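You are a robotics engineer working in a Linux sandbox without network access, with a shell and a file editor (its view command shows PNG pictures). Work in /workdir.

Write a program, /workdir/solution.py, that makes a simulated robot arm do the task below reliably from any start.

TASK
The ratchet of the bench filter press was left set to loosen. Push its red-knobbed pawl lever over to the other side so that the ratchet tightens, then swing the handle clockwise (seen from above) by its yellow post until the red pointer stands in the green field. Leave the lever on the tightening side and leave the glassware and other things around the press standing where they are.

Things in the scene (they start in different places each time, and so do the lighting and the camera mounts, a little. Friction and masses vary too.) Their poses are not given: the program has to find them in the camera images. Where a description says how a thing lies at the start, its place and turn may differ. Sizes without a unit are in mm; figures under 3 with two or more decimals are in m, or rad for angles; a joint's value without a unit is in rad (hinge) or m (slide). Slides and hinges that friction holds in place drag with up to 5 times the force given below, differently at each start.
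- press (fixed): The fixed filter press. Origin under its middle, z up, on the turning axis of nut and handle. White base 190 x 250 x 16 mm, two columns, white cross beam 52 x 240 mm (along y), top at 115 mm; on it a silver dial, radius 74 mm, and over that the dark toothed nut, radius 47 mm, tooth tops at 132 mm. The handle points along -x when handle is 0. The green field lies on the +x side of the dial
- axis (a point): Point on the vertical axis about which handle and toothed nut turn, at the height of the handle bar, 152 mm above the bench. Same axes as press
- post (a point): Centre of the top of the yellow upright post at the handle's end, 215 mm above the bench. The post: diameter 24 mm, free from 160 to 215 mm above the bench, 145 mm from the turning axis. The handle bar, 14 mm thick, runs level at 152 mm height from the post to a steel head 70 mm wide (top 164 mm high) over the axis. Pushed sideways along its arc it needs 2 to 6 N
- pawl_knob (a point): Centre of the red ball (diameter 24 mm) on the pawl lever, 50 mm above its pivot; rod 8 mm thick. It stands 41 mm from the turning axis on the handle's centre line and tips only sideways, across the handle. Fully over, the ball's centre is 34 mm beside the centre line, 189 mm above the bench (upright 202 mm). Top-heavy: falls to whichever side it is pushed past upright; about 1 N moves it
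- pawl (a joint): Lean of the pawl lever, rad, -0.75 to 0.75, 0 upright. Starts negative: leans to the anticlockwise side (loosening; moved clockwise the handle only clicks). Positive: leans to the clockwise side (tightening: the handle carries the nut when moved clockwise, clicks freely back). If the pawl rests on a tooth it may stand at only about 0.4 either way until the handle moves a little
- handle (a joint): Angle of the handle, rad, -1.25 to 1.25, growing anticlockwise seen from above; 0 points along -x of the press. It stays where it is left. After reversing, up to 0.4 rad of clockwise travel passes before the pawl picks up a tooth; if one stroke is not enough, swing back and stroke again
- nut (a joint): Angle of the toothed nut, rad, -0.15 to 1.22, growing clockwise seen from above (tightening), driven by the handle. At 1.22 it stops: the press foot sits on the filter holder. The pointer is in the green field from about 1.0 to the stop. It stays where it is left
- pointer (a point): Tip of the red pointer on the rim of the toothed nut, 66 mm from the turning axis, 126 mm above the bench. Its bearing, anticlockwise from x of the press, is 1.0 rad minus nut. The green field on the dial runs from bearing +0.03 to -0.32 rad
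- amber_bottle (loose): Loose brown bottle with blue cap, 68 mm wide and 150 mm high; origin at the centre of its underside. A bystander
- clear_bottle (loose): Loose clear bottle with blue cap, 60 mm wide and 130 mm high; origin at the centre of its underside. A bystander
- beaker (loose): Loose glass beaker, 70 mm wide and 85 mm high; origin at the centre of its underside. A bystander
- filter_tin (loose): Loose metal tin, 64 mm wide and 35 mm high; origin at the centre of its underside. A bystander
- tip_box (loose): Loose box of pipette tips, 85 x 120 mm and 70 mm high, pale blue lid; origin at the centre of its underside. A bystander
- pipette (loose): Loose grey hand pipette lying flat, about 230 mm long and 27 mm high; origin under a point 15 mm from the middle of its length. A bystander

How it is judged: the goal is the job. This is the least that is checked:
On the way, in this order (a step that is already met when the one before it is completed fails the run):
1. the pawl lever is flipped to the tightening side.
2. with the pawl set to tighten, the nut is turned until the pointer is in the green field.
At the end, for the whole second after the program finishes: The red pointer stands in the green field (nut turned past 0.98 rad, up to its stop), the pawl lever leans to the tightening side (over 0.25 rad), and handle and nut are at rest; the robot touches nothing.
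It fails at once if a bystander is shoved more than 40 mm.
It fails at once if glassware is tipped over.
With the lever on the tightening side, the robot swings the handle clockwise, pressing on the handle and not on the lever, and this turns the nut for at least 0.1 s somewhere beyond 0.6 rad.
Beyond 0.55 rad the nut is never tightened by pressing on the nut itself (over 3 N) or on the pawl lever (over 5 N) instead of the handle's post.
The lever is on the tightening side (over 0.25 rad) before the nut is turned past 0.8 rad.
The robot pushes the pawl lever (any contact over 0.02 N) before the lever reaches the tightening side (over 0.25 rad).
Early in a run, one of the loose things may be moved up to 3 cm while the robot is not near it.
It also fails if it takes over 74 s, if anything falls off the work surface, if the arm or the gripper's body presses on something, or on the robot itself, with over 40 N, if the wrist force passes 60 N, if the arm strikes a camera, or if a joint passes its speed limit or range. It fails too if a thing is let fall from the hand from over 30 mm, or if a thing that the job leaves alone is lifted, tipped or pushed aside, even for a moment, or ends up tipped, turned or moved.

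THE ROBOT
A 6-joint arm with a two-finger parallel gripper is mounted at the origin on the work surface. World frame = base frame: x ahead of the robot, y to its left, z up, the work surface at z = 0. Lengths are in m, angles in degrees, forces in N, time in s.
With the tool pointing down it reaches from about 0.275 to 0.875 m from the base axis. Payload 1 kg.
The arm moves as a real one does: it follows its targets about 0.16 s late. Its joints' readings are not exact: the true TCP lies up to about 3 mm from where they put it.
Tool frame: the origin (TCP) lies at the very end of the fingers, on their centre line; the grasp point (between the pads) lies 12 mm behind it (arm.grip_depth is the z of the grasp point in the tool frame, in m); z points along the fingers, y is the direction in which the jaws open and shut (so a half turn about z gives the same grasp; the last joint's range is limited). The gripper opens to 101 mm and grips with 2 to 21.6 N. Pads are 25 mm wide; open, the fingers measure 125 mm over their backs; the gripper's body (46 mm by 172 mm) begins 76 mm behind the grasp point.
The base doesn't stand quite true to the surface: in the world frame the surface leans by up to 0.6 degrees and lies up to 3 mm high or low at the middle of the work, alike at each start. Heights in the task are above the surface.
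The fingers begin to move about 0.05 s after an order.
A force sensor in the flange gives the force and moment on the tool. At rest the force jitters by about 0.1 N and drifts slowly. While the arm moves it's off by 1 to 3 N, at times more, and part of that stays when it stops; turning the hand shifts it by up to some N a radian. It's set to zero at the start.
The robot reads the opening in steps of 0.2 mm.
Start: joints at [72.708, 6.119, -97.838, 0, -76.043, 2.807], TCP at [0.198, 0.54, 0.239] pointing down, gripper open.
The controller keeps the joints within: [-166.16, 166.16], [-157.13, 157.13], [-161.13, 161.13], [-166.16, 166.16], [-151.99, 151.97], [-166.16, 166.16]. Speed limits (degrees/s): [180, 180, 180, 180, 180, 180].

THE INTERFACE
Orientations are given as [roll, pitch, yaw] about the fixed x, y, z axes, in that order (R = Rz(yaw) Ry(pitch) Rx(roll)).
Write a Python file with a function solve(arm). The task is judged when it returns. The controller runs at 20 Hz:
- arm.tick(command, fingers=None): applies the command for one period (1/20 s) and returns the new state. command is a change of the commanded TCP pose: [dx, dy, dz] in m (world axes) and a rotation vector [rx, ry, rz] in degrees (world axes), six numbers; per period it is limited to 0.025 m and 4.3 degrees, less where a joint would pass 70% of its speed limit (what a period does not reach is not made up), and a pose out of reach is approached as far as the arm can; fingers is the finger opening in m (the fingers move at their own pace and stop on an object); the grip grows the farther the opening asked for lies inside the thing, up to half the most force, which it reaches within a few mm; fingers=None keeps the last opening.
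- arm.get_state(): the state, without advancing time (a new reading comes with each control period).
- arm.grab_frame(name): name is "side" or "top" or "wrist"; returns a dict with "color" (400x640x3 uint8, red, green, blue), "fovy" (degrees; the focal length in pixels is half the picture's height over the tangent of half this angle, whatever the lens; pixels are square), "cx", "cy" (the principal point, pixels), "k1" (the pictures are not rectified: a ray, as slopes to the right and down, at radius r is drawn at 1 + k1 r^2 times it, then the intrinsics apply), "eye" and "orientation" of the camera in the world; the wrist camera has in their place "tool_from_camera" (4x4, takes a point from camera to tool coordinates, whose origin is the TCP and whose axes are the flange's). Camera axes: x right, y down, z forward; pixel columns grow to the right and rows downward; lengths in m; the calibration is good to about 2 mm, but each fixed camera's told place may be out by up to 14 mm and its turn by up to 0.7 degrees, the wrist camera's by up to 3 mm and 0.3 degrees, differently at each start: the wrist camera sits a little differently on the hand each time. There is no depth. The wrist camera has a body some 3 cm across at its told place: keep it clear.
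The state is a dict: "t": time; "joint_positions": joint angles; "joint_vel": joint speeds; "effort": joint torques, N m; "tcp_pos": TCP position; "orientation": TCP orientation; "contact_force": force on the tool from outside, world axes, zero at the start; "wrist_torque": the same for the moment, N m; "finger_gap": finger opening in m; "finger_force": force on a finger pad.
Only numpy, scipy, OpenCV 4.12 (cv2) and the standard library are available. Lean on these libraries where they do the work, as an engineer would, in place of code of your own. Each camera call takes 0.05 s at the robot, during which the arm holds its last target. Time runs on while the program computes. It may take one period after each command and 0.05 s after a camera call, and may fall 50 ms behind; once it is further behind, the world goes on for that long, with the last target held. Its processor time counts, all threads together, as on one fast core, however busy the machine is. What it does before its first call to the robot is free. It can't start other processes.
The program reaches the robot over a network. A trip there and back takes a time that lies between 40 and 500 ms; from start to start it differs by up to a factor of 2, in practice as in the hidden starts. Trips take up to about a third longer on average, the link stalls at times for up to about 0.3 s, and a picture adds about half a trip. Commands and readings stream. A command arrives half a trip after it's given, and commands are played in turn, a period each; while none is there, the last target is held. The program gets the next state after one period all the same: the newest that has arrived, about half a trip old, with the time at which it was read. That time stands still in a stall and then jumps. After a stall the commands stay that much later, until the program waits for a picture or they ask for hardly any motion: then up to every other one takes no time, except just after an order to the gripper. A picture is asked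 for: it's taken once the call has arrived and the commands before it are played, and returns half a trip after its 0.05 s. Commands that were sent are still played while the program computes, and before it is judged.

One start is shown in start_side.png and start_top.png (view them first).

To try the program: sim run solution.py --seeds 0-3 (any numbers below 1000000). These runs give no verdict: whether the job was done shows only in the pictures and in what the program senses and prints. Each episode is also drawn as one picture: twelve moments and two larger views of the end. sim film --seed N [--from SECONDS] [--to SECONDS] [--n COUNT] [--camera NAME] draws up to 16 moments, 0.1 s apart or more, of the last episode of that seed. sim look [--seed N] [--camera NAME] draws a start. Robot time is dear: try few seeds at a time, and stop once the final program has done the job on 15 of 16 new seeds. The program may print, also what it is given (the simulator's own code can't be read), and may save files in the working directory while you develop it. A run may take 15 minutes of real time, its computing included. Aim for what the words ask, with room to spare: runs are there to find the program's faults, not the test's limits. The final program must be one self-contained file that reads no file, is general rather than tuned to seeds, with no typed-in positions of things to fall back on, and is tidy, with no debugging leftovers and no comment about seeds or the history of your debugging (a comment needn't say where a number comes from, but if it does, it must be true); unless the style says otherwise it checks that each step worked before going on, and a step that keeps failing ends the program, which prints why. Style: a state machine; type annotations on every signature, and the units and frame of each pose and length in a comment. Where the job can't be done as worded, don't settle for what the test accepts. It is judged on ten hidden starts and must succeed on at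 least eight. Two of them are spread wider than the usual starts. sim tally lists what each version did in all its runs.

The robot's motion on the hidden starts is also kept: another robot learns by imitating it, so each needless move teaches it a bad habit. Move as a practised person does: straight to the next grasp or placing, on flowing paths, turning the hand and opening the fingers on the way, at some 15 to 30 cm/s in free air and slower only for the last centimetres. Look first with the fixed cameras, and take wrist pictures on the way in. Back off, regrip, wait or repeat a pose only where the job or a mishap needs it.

View /workdir/start_side.png

View /workdir/start_top.png

```bash
cd /workdir; ls -la; sim --help; sim run --help; sim look --help; sim film --help; python3 -V; nproc
```

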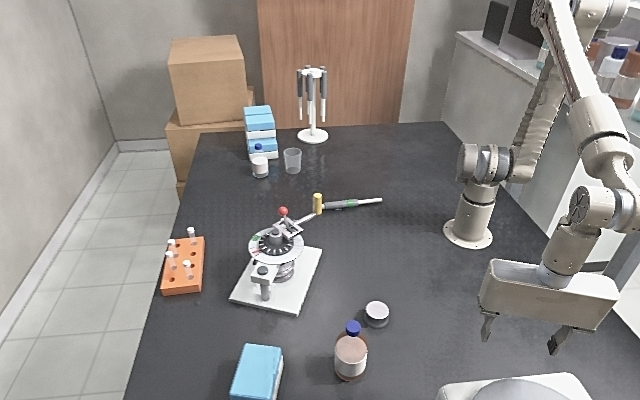

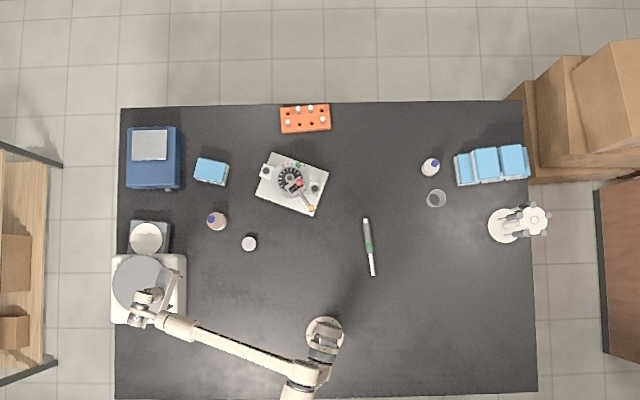

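```text
total 704
drwxr-xr-x  3 agent agent   4096 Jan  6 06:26 .
drwxr-xr-x 23 root  root    4096 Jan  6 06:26 ..
drwxr-xr-x  2 agent agent   4096 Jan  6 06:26 pics
-rw-r--r--  1 agent agent 361242 Jan  1  1970 start_side.png
-rw-r--r--  1 agent agent 343164 Jan  1  1970 start_top.png
usage: sim [-h] {run,look,film,tally} ...

positional arguments:
  {run,look,film,tally}

options:
  -h, --help            show this help message and exit
usage: sim run [-h] [--seeds SEEDS] [--film] program

positional arguments:
  program

options:
  -h, --help     show this help message and exit
  --seeds SEEDS
  --film
usage: sim look [-h] [--seed SEED] [--camera CAMERA]

options:
  -h, --help       show this help message and exit
  --seed SEED
  --camera CAMERA
usage: sim film [-h] [--seed SEED] [--from START] [--to STOP] [--n N]
                [--camera CAMERA]

options:
  -h, --help       show this help message and exit
  --seed SEED
  --from START
  --to STOP
  --n N
  --camera CAMERA
Python 3.13.15
4
```

```bash
cd /workdir; mkdir -p dev data; cat > dev/probe.py <<'E'
import pickle, numpy as np, time
def solve(arm):
    s=arm.get_state(); print(s)
    out={'s':s}
    for n in ('top','side','wrist'):
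        f=arm.grab_frame(n); out[n]=f
        print(n,{k:v for k,v in f.items() if k!='color'}, arm.get_state()['t'])
    tag=int(abs(out['top']['eye'][0])*1e7)%100000
    pickle.dump(out,open(f'/workdir/data/start_{tag}.pkl','wb'))
    print(tag,[round(arm.tick([0]*6)['t'],3) for i in range(10)])
E
sim run dev/probe.py --seeds 0-3; ls data pics; sim look --seed 5 --camera wrist; sim tally
```

```text
seed 0: ran (3.09 s, 0.8 s of it while the program computed)
  peaks (forces smoothed over 0.04 s; joint_speed as a share of its limit): {'wrist_N': 0.38, 'joint_speed': 0.0}
  printed:
    {'t': 0.0, 'joint_positions': array([ 72.70267234,   6.66525435, -97.83079681,   0.14747747,
           -76.06488997,   2.80641636]), 'joint_vel': array([ 0.10642208,  0.01918439, -0.4228446 ,  0.00425176, -0.4344795 ,
           -0.0072563 ]), 'effort': array([-3.15461982e-02, -1.66152293e+01,  1.42722261e+01, -6.01232873e-01,
           -5.42015255e-02,  4.18819227e-03]), 'tcp_pos': array([0.19682896, 0.53984476, 0.23299979]), 'orientation': array([-179.88484949,    0.56730375,   69.86060941]), 'contact_force': array([0., 0., 0.]), 'wrist_torque': array([-7.47873384e-05, -1.05228174e-03,  6.36536170e-04]), 'finger_force': 0.0, 'finger_gap': 0.100835}
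    top {'fovy': 42.80568162029748, 'cx': 323.85061612275626, 'cy': 200.67692712260487, 'k1': -0.07839645233061654, 'eye': array([ 0.30487628, -0.02157353,  2.05214604]), 'orientation': array([-173.74740613,    0.38242041,  -90.74635029])} 0.85
    side {'fovy': 53.87061358023832, 'cx': 308.1991910952769, 'cy': 202.4664165869371, 'k1': 0.002357521694585274, 'eye': array([0.5977299 , 0.91774462, 0.79882883]), 'orientation': array([-125.43554947,   -1.25746342,  175.68689131])} 0.9917
    wrist {'fovy': 53.231455570324094, 'cx': 316.9709198349563, 'cy': 199.76533350660685, 'k1': -0.0008459758599216308, 'tool_from_camera': array([[-9.52612557e-04, -9.59118641e-01, -2.83002693e-01,
             7.45265098e-02],
           [ 9.99999525e-01, -8.55446028e-04, -4.66913833e-04,
            -3.56896631e-03],
           [ 2.05732231e-04, -2.83003004e-01,  9.59119001e-01,
            -1.47296076e-01],
           [ 0.00000000e+00,  0.00000000e+00,  0.00000000e+00,
             1.00000000e+00]])} 1.15
    48762 [1.267, 1.308, 1.367, 1.408, 1.467, 1.5, 1.558, 1.617, 1.658, 1.717]
seed 1: ran (2.48 s, 0.16 s of it while the program computed)
  peaks (forces smoothed over 0.04 s; joint_speed as a share of its limit): {'wrist_N': 0.38, 'joint_speed': 0.0}
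  printed:
    {'t': 0.0, 'joint_positions': array([ 72.70331656,   6.66584475, -97.83169523,   0.14683622,
           -76.06470799,   2.80812036]), 'joint_vel': array([-0.0135402 ,  0.10374943, -0.39725871,  0.06923075, -0.10066193,
            0.14410855]), 'effort': array([-2.92808513e-02, -1.66289279e+01,  1.42773964e+01, -5.99681497e-01,
           -4.26578218e-02,  9.73767263e-03]), 'tcp_pos': array([0.1968242 , 0.53984013, 0.23298605]), 'orientation': array([-179.88555141,    0.56858159,   69.85970283]), 'contact_force': array([0., 0., 0.]), 'wrist_torque': array([0.01219654, 0.00813056, 0.00459579]), 'finger_force': 0.0, 'finger_gap': 0.100835}
    top {'fovy': 42.80568162029748, 'cx': 323.85061612275626, 'cy': 200.67692712260487, 'k1': -0.07839645233061654, 'eye': array([ 0.27745414, -0.0080762 ,  2.06690017]), 'orientation': array([-173.41970238,    0.94944743,  -91.13361361])} 0.275
    side {'fovy': 53.87061358023832, 'cx': 308.1991910952769, 'cy': 202.4664165869371, 'k1': 0.002357521694585274, 'eye': array([0.59749685, 0.93114236, 0.81429506]), 'orientation': array([-125.66557694,    0.93107572,  173.83913298])} 0.4417
    wrist {'fovy': 53.231455570324094, 'cx': 316.9709198349563, 'cy': 199.76533350660685, 'k1': -0.0008459758599216308, 'tool_from_camera': array([[-9.52612557e-04, -9.59118641e-01, -2.83002693e-01,
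             7.45267740e-02],
           [ 9.99999525e-01, -8.55446028e-04, -4.66913833e-04,
            -3.57052012e-03],
           [ 2.05732231e-04, -2.83003004e-01,  9.59119001e-01,
            -1.47298990e-01],
           [ 0.00000000e+00,  0.00000000e+00,  0.00000000e+00,
             1.00000000e+00]])} 0.5917
    74541 [0.65, 0.7, 0.742, 0.783, 0.85, 0.892, 0.95, 1.0, 1.033, 1.075]
seed 2: ran (2.53 s, 0.14 s of it while the program computed)
  peaks (forces smoothed over 0.04 s; joint_speed as a share of its limit): {'wrist_N': 0.38, 'joint_speed': 0.0}
  printed:
    {'t': 0.0, 'joint_positions': array([ 72.70418368,   6.6658668 , -97.83128089,   0.14741739,
           -76.06540888,   2.80863719]), 'joint_vel': array([-0.03517319, -0.00455982, -0.13880626,  0.13904093, -0.18471869,
           -0.13481358]), 'effort': array([-3.15086703e-02, -1.66381362e+01,  1.42718179e+01, -6.01441126e-01,
           -5.32536326e-02, -7.51530889e-03]), 'tcp_pos': array([0.196813  , 0.53984339, 0.23298927]), 'orientation': array([-179.8850094 ,    0.5689188 ,   69.85991478]), 'contact_force': array([0., 0., 0.]), 'wrist_torque': array([-0.00018723,  0.00177189,  0.00133617]), 'finger_force': 0.0, 'finger_gap': 0.100835}
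    top {'fovy': 42.80568162029748, 'cx': 323.85061612275626, 'cy': 200.67692712260487, 'k1': -0.07839645233061654, 'eye': array([0.29587541, 0.00496093, 2.08125943]), 'orientation': array([-173.27185163,   -0.44853948,  -89.23990248])} 0.35
    side {'fovy': 53.87061358023832, 'cx': 308.1991910952769, 'cy': 202.4664165869371, 'k1': 0.002357521694585274, 'eye': array([0.59594902, 0.93985223, 0.83752109]), 'orientation': array([-1.26414489e+02,  1.23408421e-01,  1.76337874e+02])} 0.4917
    wrist {'fovy': 53.231455570324094, 'cx': 316.9709198349563, 'cy': 199.76533350660685, 'k1': -0.0008459758599216308, 'tool_from_camera': array([[-9.52612557e-04, -9.59118641e-01, -2.83002693e-01,
             7.45223397e-02],
           [ 9.99999525e-01, -8.55446028e-04, -4.66913833e-04,
            -3.56889716e-03],
           [ 2.05732231e-04, -2.83003004e-01,  9.59119001e-01,
            -1.47304132e-01],
           [ 0.00000000e+00,  0.00000000e+00,  0.00000000e+00,
             1.00000000e+00]])} 0.6583
    58754 [0.708, 0.758, 0.808, 0.858, 0.908, 0.958, 1.0, 1.058, 1.1, 1.15]
seed 3: ran (2.77 s, 0.45 s of it while the program computed)
  peaks (forces smoothed over 0.04 s; joint_speed as a share of its limit): {'wrist_N': 0.38, 'joint_speed': 0.0}
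  printed:
    {'t': 0.0, 'joint_positions': array([ 72.70355886,   6.66575088, -97.83192434,   0.14734418,
           -76.06384094,   2.80778091]), 'joint_vel': array([-0.06374193,  0.15984454, -0.23013723,  0.17357297, -0.32410276,
           -0.09407549]), 'effort': array([-4.02519876e-02, -1.66536071e+01,  1.42694644e+01, -5.89721255e-01,
           -4.83240725e-02, -1.48846714e-03]), 'tcp_pos': array([0.19682026, 0.53984439, 0.23298449]), 'orientation': array([-179.88502109,    0.56787438,   69.86016051]), 'contact_force': array([0., 0., 0.]), 'wrist_torque': array([-0.00960166,  0.00150388,  0.00731959]), 'finger_force': 0.0, 'finger_gap': 0.100835}
    top {'fovy': 42.80568162029748, 'cx': 323.85061612275626, 'cy': 200.67692712260487, 'k1': -0.07839645233061654, 'eye': array([ 0.30797548, -0.01133399,  2.08039487]), 'orientation': array([-174.58325739,    0.26008609,  -88.64474141])} 0.5583
    side {'fovy': 53.87061358023832, 'cx': 308.1991910952769, 'cy': 202.4664165869371, 'k1': 0.002357521694585274, 'eye': array([0.57709094, 0.94923851, 0.8034706 ]), 'orientation': array([-123.39472969,   -0.20093896,  175.4562933 ])} 0.725
    wrist {'fovy': 53.231455570324094, 'cx': 316.9709198349563, 'cy': 199.76533350660685, 'k1': -0.0008459758599216308, 'tool_from_camera': array([[-9.52612557e-04, -9.59118641e-01, -2.83002693e-01,
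             7.45254084e-02],
           [ 9.99999525e-01, -8.55446028e-04, -4.66913833e-04,
            -3.56872444e-03],
           [ 2.05732231e-04, -2.83003004e-01,  9.59119001e-01,
            -1.47297694e-01],
           [ 0.00000000e+00,  0.00000000e+00,  0.00000000e+00,
             1.00000000e+00]])} 0.875
    79754 [0.917, 0.975, 1.017, 1.075, 1.125, 1.175, 1.217, 1.267, 1.325, 1.375]
seed 0 drawn, picture: /workdir/pics/film_4_0.png
seed 1 drawn, picture: /workdir/pics/film_4_1.png
seed 2 drawn, picture: /workdir/pics/film_4_2.png
seed 3 drawn, picture: /workdir/pics/film_4_3.png
4 run
data:
start_48762.pkl
start_58754.pkl
start_74541.pkl
start_79754.pkl

pics:
film_4_0.png
film_4_1.png
film_4_2.png
film_4_3.png
picture: /workdir/pics/look_1.png
version 1, dev/probe.py: 4 runs, on seeds 0-3; peak wrist force 0 N, highest fall 0 mm, largest shift of a thing to be left alone 0 mm
The program as it stands hasn't run.
```

```bash
cd /workdir; cat > dev/v1.py <<'E'
import pickle,cv2,numpy as np
from scipy.spatial.transform import Rotation as R
def proj(f,p):
    Rm=R.from_euler('xyz',f['orientation'],degrees=True).as_matrix()
    q=Rm.T@(np.array(p)-f['eye']); x=q[:2]/q[2]; x=x*(1+f['k1']*x@x); F=200/np.tan(np.radians(f['fovy']/2))
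    return x*F+[f['cx'],f['cy']]
rows=[];full=[]
for t in (48762,74541,58754,79754):
    d=pickle.load(open(f'data/start_{t}.pkl','rb'))
    r=[]
    for n,w in (('top',100),('side',150)):
        u,v=proj(d[n],[0.58,0,0.12]).astype(int)
        im=d[n]['color'][max(v-w,0):v+w,u-w:u+w,::-1]
        r.append(cv2.resize(im,(500,500),interpolation=cv2.INTER_CUBIC))
    rows.append(np.vstack(r)); full.append(np.hstack([d[n]['color'][...,::-1] for n in ('top','side','wrist')]))
cv2.imwrite('pics/a.png',np.hstack(rows));cv2.imwrite('pics/b.png',np.vstack(full))
E
python3 dev/v1.py
```

View /workdir/pics/a.png

View /workdir/pics/b.png

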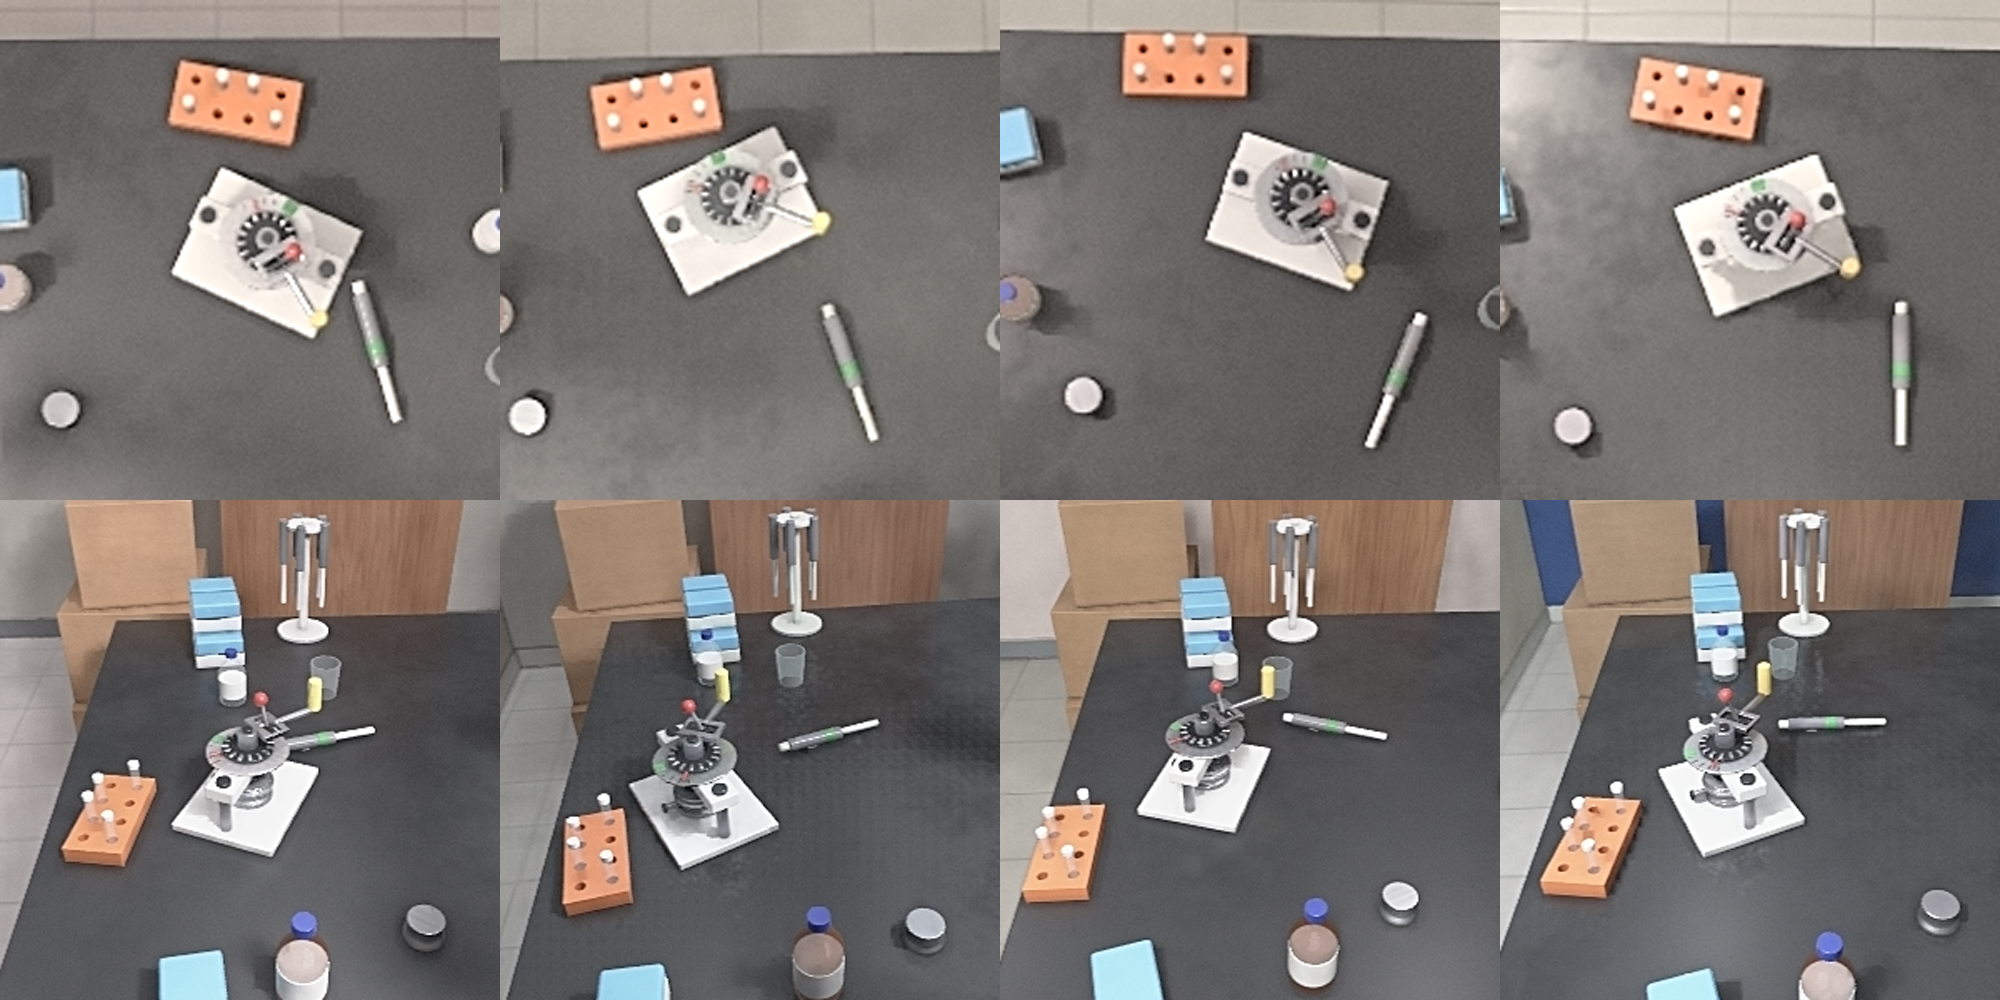

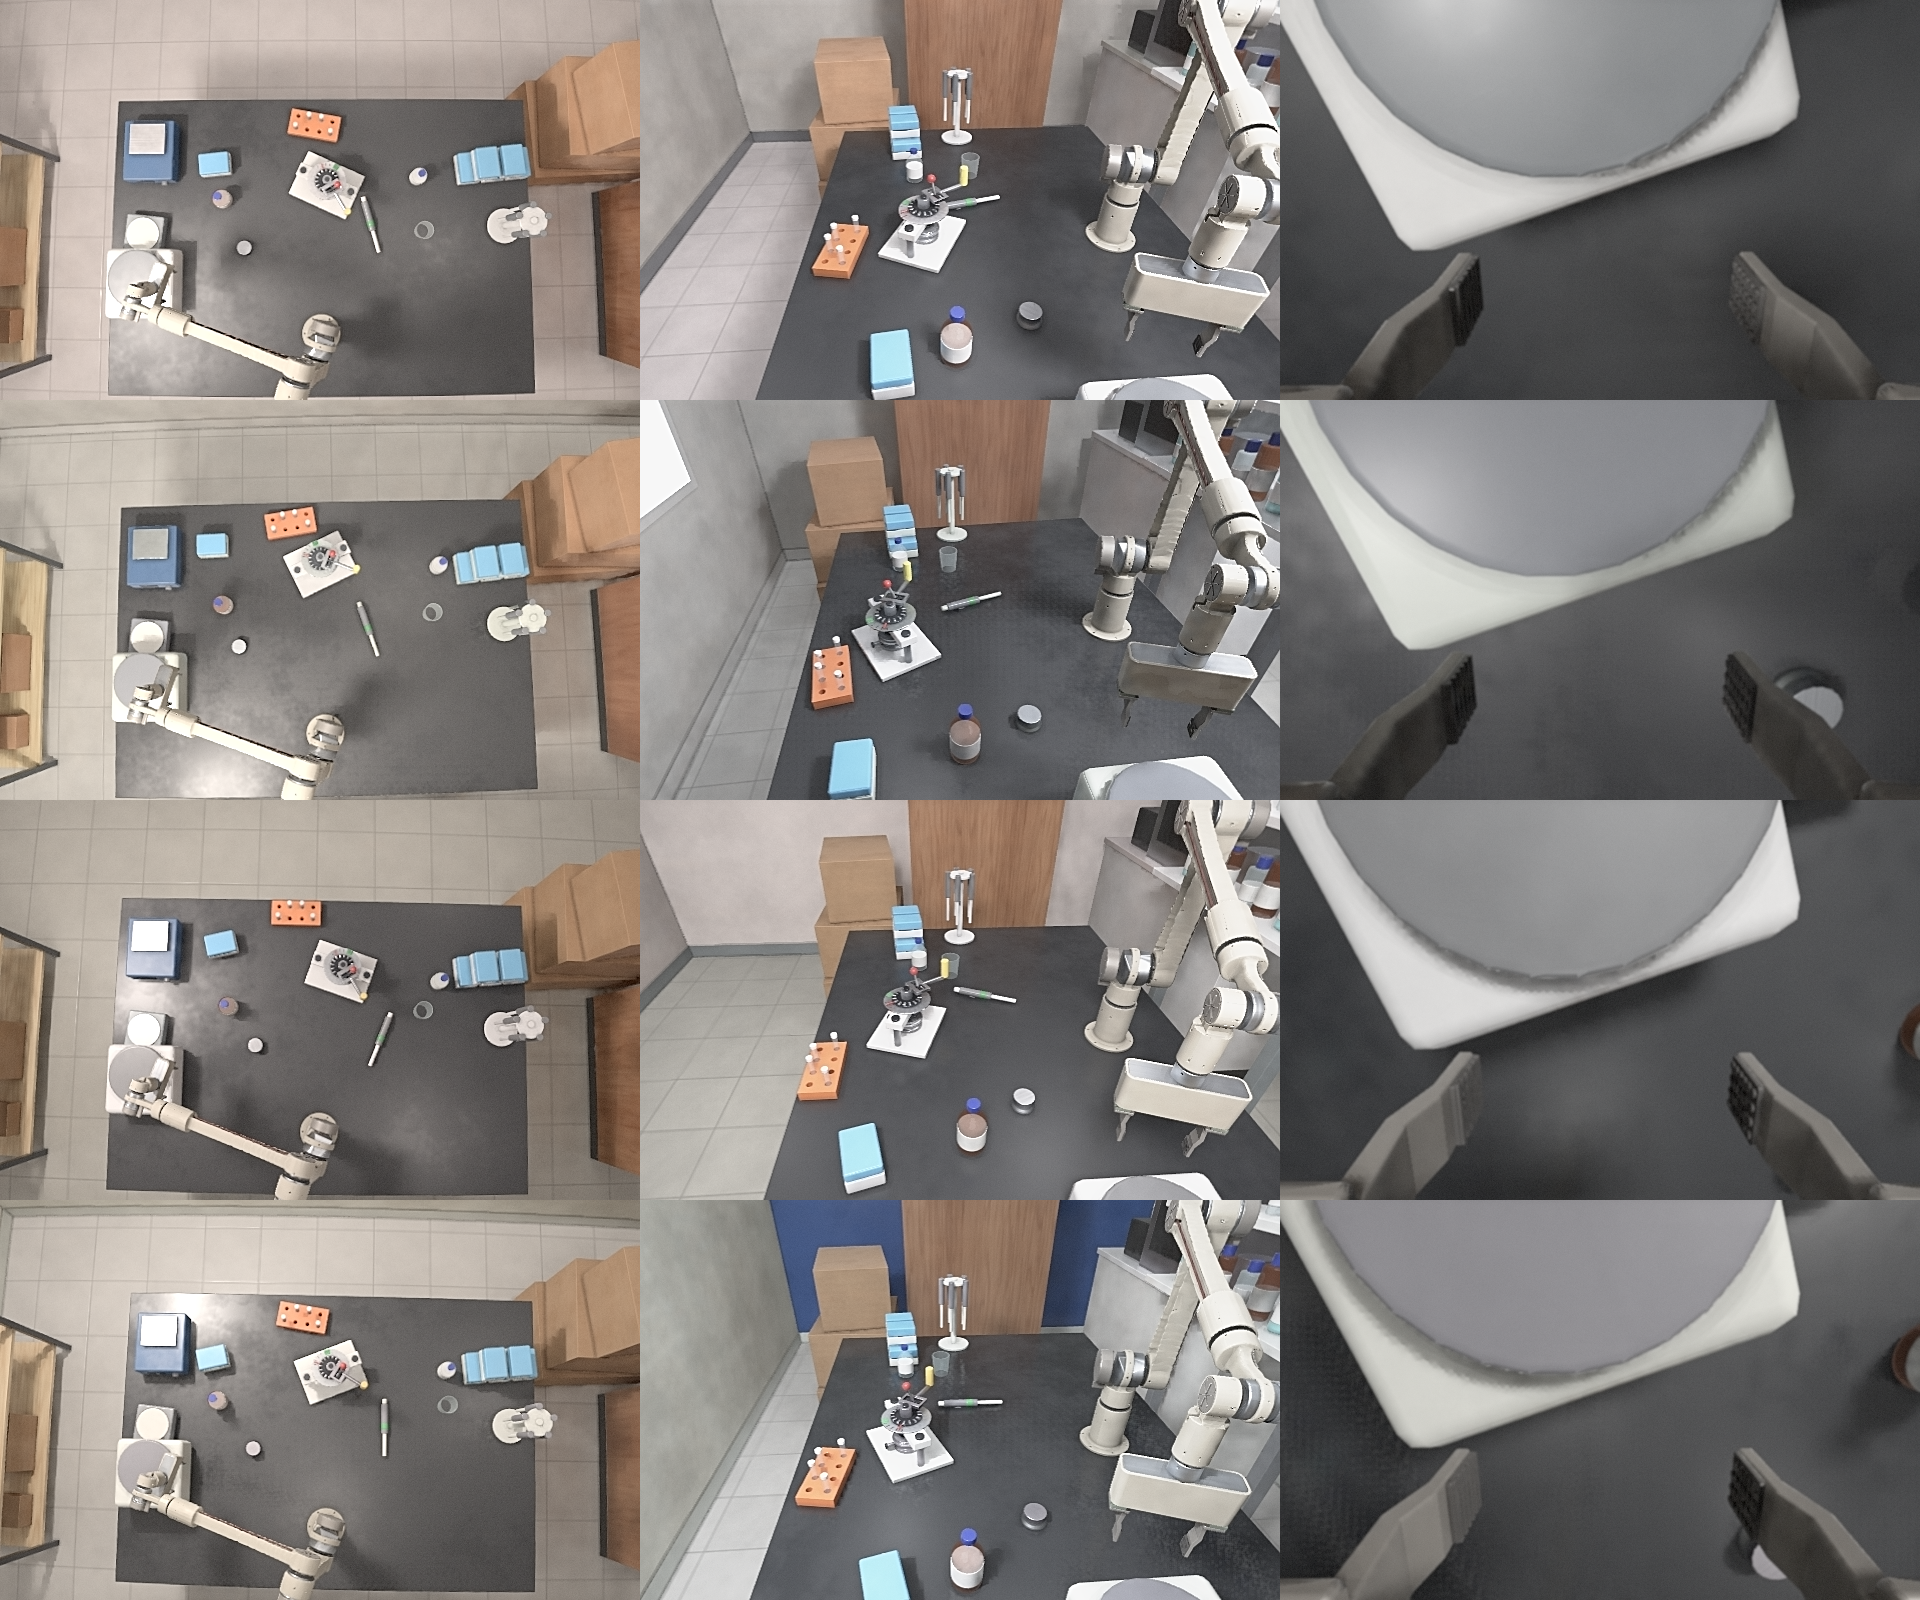

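```bash
cd /workdir; cat > dev/v2.py <<'E'
import pickle,cv2,numpy as np
exec(open('dev/v1.py').read().split('rows=')[0])
rows=[]
C={48762:((328,180),(284,210)),74541:((321,160),(250,215)),58754:((341,166),(266,198)),79754:((331,165),(266,217))}
for t in C:
    d=pickle.load(open(f'data/start_{t}.pkl','rb'))
    r=[];r2=[]
    for n,w,c in (('top',45,C[t][0]),('side',55,C[t][1])):
        u,v=c
        im=d[n]['color'][max(v-w,0):v+w,u-w:u+w,::-1]
        r.append(cv2.resize(im,(495,495),interpolation=cv2.INTER_NEAREST))
    rows.append(np.vstack(r))
cv2.imwrite('pics/a.png',np.hstack(rows))
E
python3 dev/v2.py
cat > dev/probe2.py <<'E'
import pickle, numpy as np, cv2
from scipy.spatial.transform import Rotation as R
def back(f,uv,z):
    F=200/np.tan(np.radians(f['fovy']/2)); d=(np.array(uv)-[f['cx'],f['cy']])/F; x=d.copy()
    for i in range(5): x=d/(1+f['k1']*x@x)
    r=R.from_euler('xyz',f['orientation'],degrees=True).apply([*x,1]); return f['eye']+r*(z-f['eye'][2])/r[2]
def blobs(f,m,z):
    n,l,st,c=cv2.connectedComponentsWithStats(m.astype(np.uint8))
    return [back(f,c[i],z) for i in range(1,n) if 8<st[i,4]<150]
def solve(arm):
    out={n:arm.grab_frame(n) for n in ('top','side')}
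    f=out['top']; h,s,v=cv2.split(cv2.cvtColor(f['color'],cv2.COLOR_RGB2HSV))
    Y=blobs(f,(h>20)&(h<36)&(s>70)&(v>150),.21);K=blobs(f,((h<6)|(h>172))&(s>100)&(v>120),.189)
    _,P,K=min(((abs(np.linalg.norm((p-k)[:2])-.109),p,k) for p in Y for k in K),key=lambda a:a[0])
    d=P-K; a=np.arctan2(d[1],d[0])+np.arctan2(34,104); u=np.array([np.cos(a),np.sin(a),0]); A=P-.145*u
    print(P,K,A,a)
    s=arm.get_state(); p=s['tcp_pos'].copy(); r=R.from_euler('xyz',s['orientation'],degrees=True); log=[]
    def move(p1,r1,T):
        nonlocal p,r
        n=int(T*20); p0,r0=p,r; rv=(r1*r0.inv()).as_rotvec()
        for i in range(1,n+1):
            t=i/n; t=t**3*(10-15*t+6*t*t); q=p0+(p1-p0)*t; rr=R.from_rotvec(rv*t)*r0
            s=arm.tick([*(q-p),*(rr*r.inv()).as_rotvec(degrees=True)]); p,r=q,rr; log.append((p,r.as_euler('xyz',degrees=True),s))
    yaw=(np.degrees(a)+360)%360-180
    r1=R.from_euler('xyz',[180,0,yaw],degrees=True)
    out['w']=[]
    def snap():
        s0=arm.get_state(); w=arm.grab_frame('wrist'); out['w'].append((w,s0,arm.get_state()))
    g=A+.04*u; g[2]=.33
    move(g,r1,3.0); snap(); move(g,r1,.6); snap()
    g=A+.0*u; g[2]=.25
    move(g,r1,1.2);move(g,r1,.4); snap()
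    g=A+.06*u; g[2]=.25
    move(g,r1,1.);move(g,r1,.4); snap()
    out['log']=log
    pickle.dump(out,open(f"/workdir/data/look_{int(abs(out['top']['eye'][0])*1e7)%100000}.pkl",'wb'))
E
sim run dev/probe2.py --seeds 0-1
cat > dev/v3.py <<'E'
import pickle,cv2,numpy as np
np.set_printoptions(precision=4,suppress=True,linewidth=200)
rows=[]
for t in (48762,74541):
    d=pickle.load(open(f'data/look_{t}.pkl','rb'))
    rows.append(np.vstack([w[0]['color'][...,::-1] for w in d['w'][1:]]))
    for w in d['w']: print(w[1]['t'],w[1]['tcp_pos'],w[2]['t'],w[2]['tcp_pos'],w[2]['orientation'])
    for p,r,s in d['log'][::4]: print(round(s['t'],2),p,s['tcp_pos']-p,s['orientation'],r[2].round(1),s['contact_force'].round(1))
cv2.imwrite('pics/b.png',cv2.resize(np.hstack(rows),None,fx=1.5,fy=1.5,interpolation=cv2.INTER_CUBIC))
E
python3 dev/v3.py
```

View /workdir/pics/a.png

View /workdir/pics/b.png

```text
seed 0: stopped at 0.57 s: the program stopped with an error, or used up its computing time (0.57 s, 0.28 s of it while the program computed)
  peaks (forces smoothed over 0.04 s; joint_speed as a share of its limit): {'wrist_N': 0.38, 'joint_speed': 0.0}
  printed:
    Traceback (most recent call last):
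      File "/workdir/dev/probe2.py", line 14, in solve
        _,P,K=min(((abs(np.linalg.norm((p-k)[:2])-.109),p,k) for p in Y for k in K),key=lambda a:a[0])
              ~~~^^^^^^^^^^^^^^^^^^^^^^^^^^^^^^^^^^^^^^^^^^^^^^^^^^^^^^^^^^^^^^^^^^^^^^^^^^^^^^^^^^^^^
    ValueError: min() iterable argument is empty
seed 1: stopped at 0.33 s: the program stopped with an error, or used up its computing time (0.33 s)
  peaks (forces smoothed over 0.04 s; joint_speed as a share of its limit): {'wrist_N': 0.38, 'joint_speed': 0.0}
  printed:
    Traceback (most recent call last):
      File "/workdir/dev/probe2.py", line 14, in solve
        _,P,K=min(((abs(np.linalg.norm((p-k)[:2])-.109),p,k) for p in Y for k in K),key=lambda a:a[0])
              ~~~^^^^^^^^^^^^^^^^^^^^^^^^^^^^^^^^^^^^^^^^^^^^^^^^^^^^^^^^^^^^^^^^^^^^^^^^^^^^^^^^^^^^^
    ValueError: min() iterable argument is empty
2 run
Traceback (most recent call last):
  File "/workdir/dev/v3.py", line 5, in <module>
    d=pickle.load(open(f'data/look_{t}.pkl','rb'))
                  ~~~~^^^^^^^^^^^^^^^^^^^^^^^^^^^
FileNotFoundError: [Errno 2] No such file or directory: 'data/look_48762.pkl'
```

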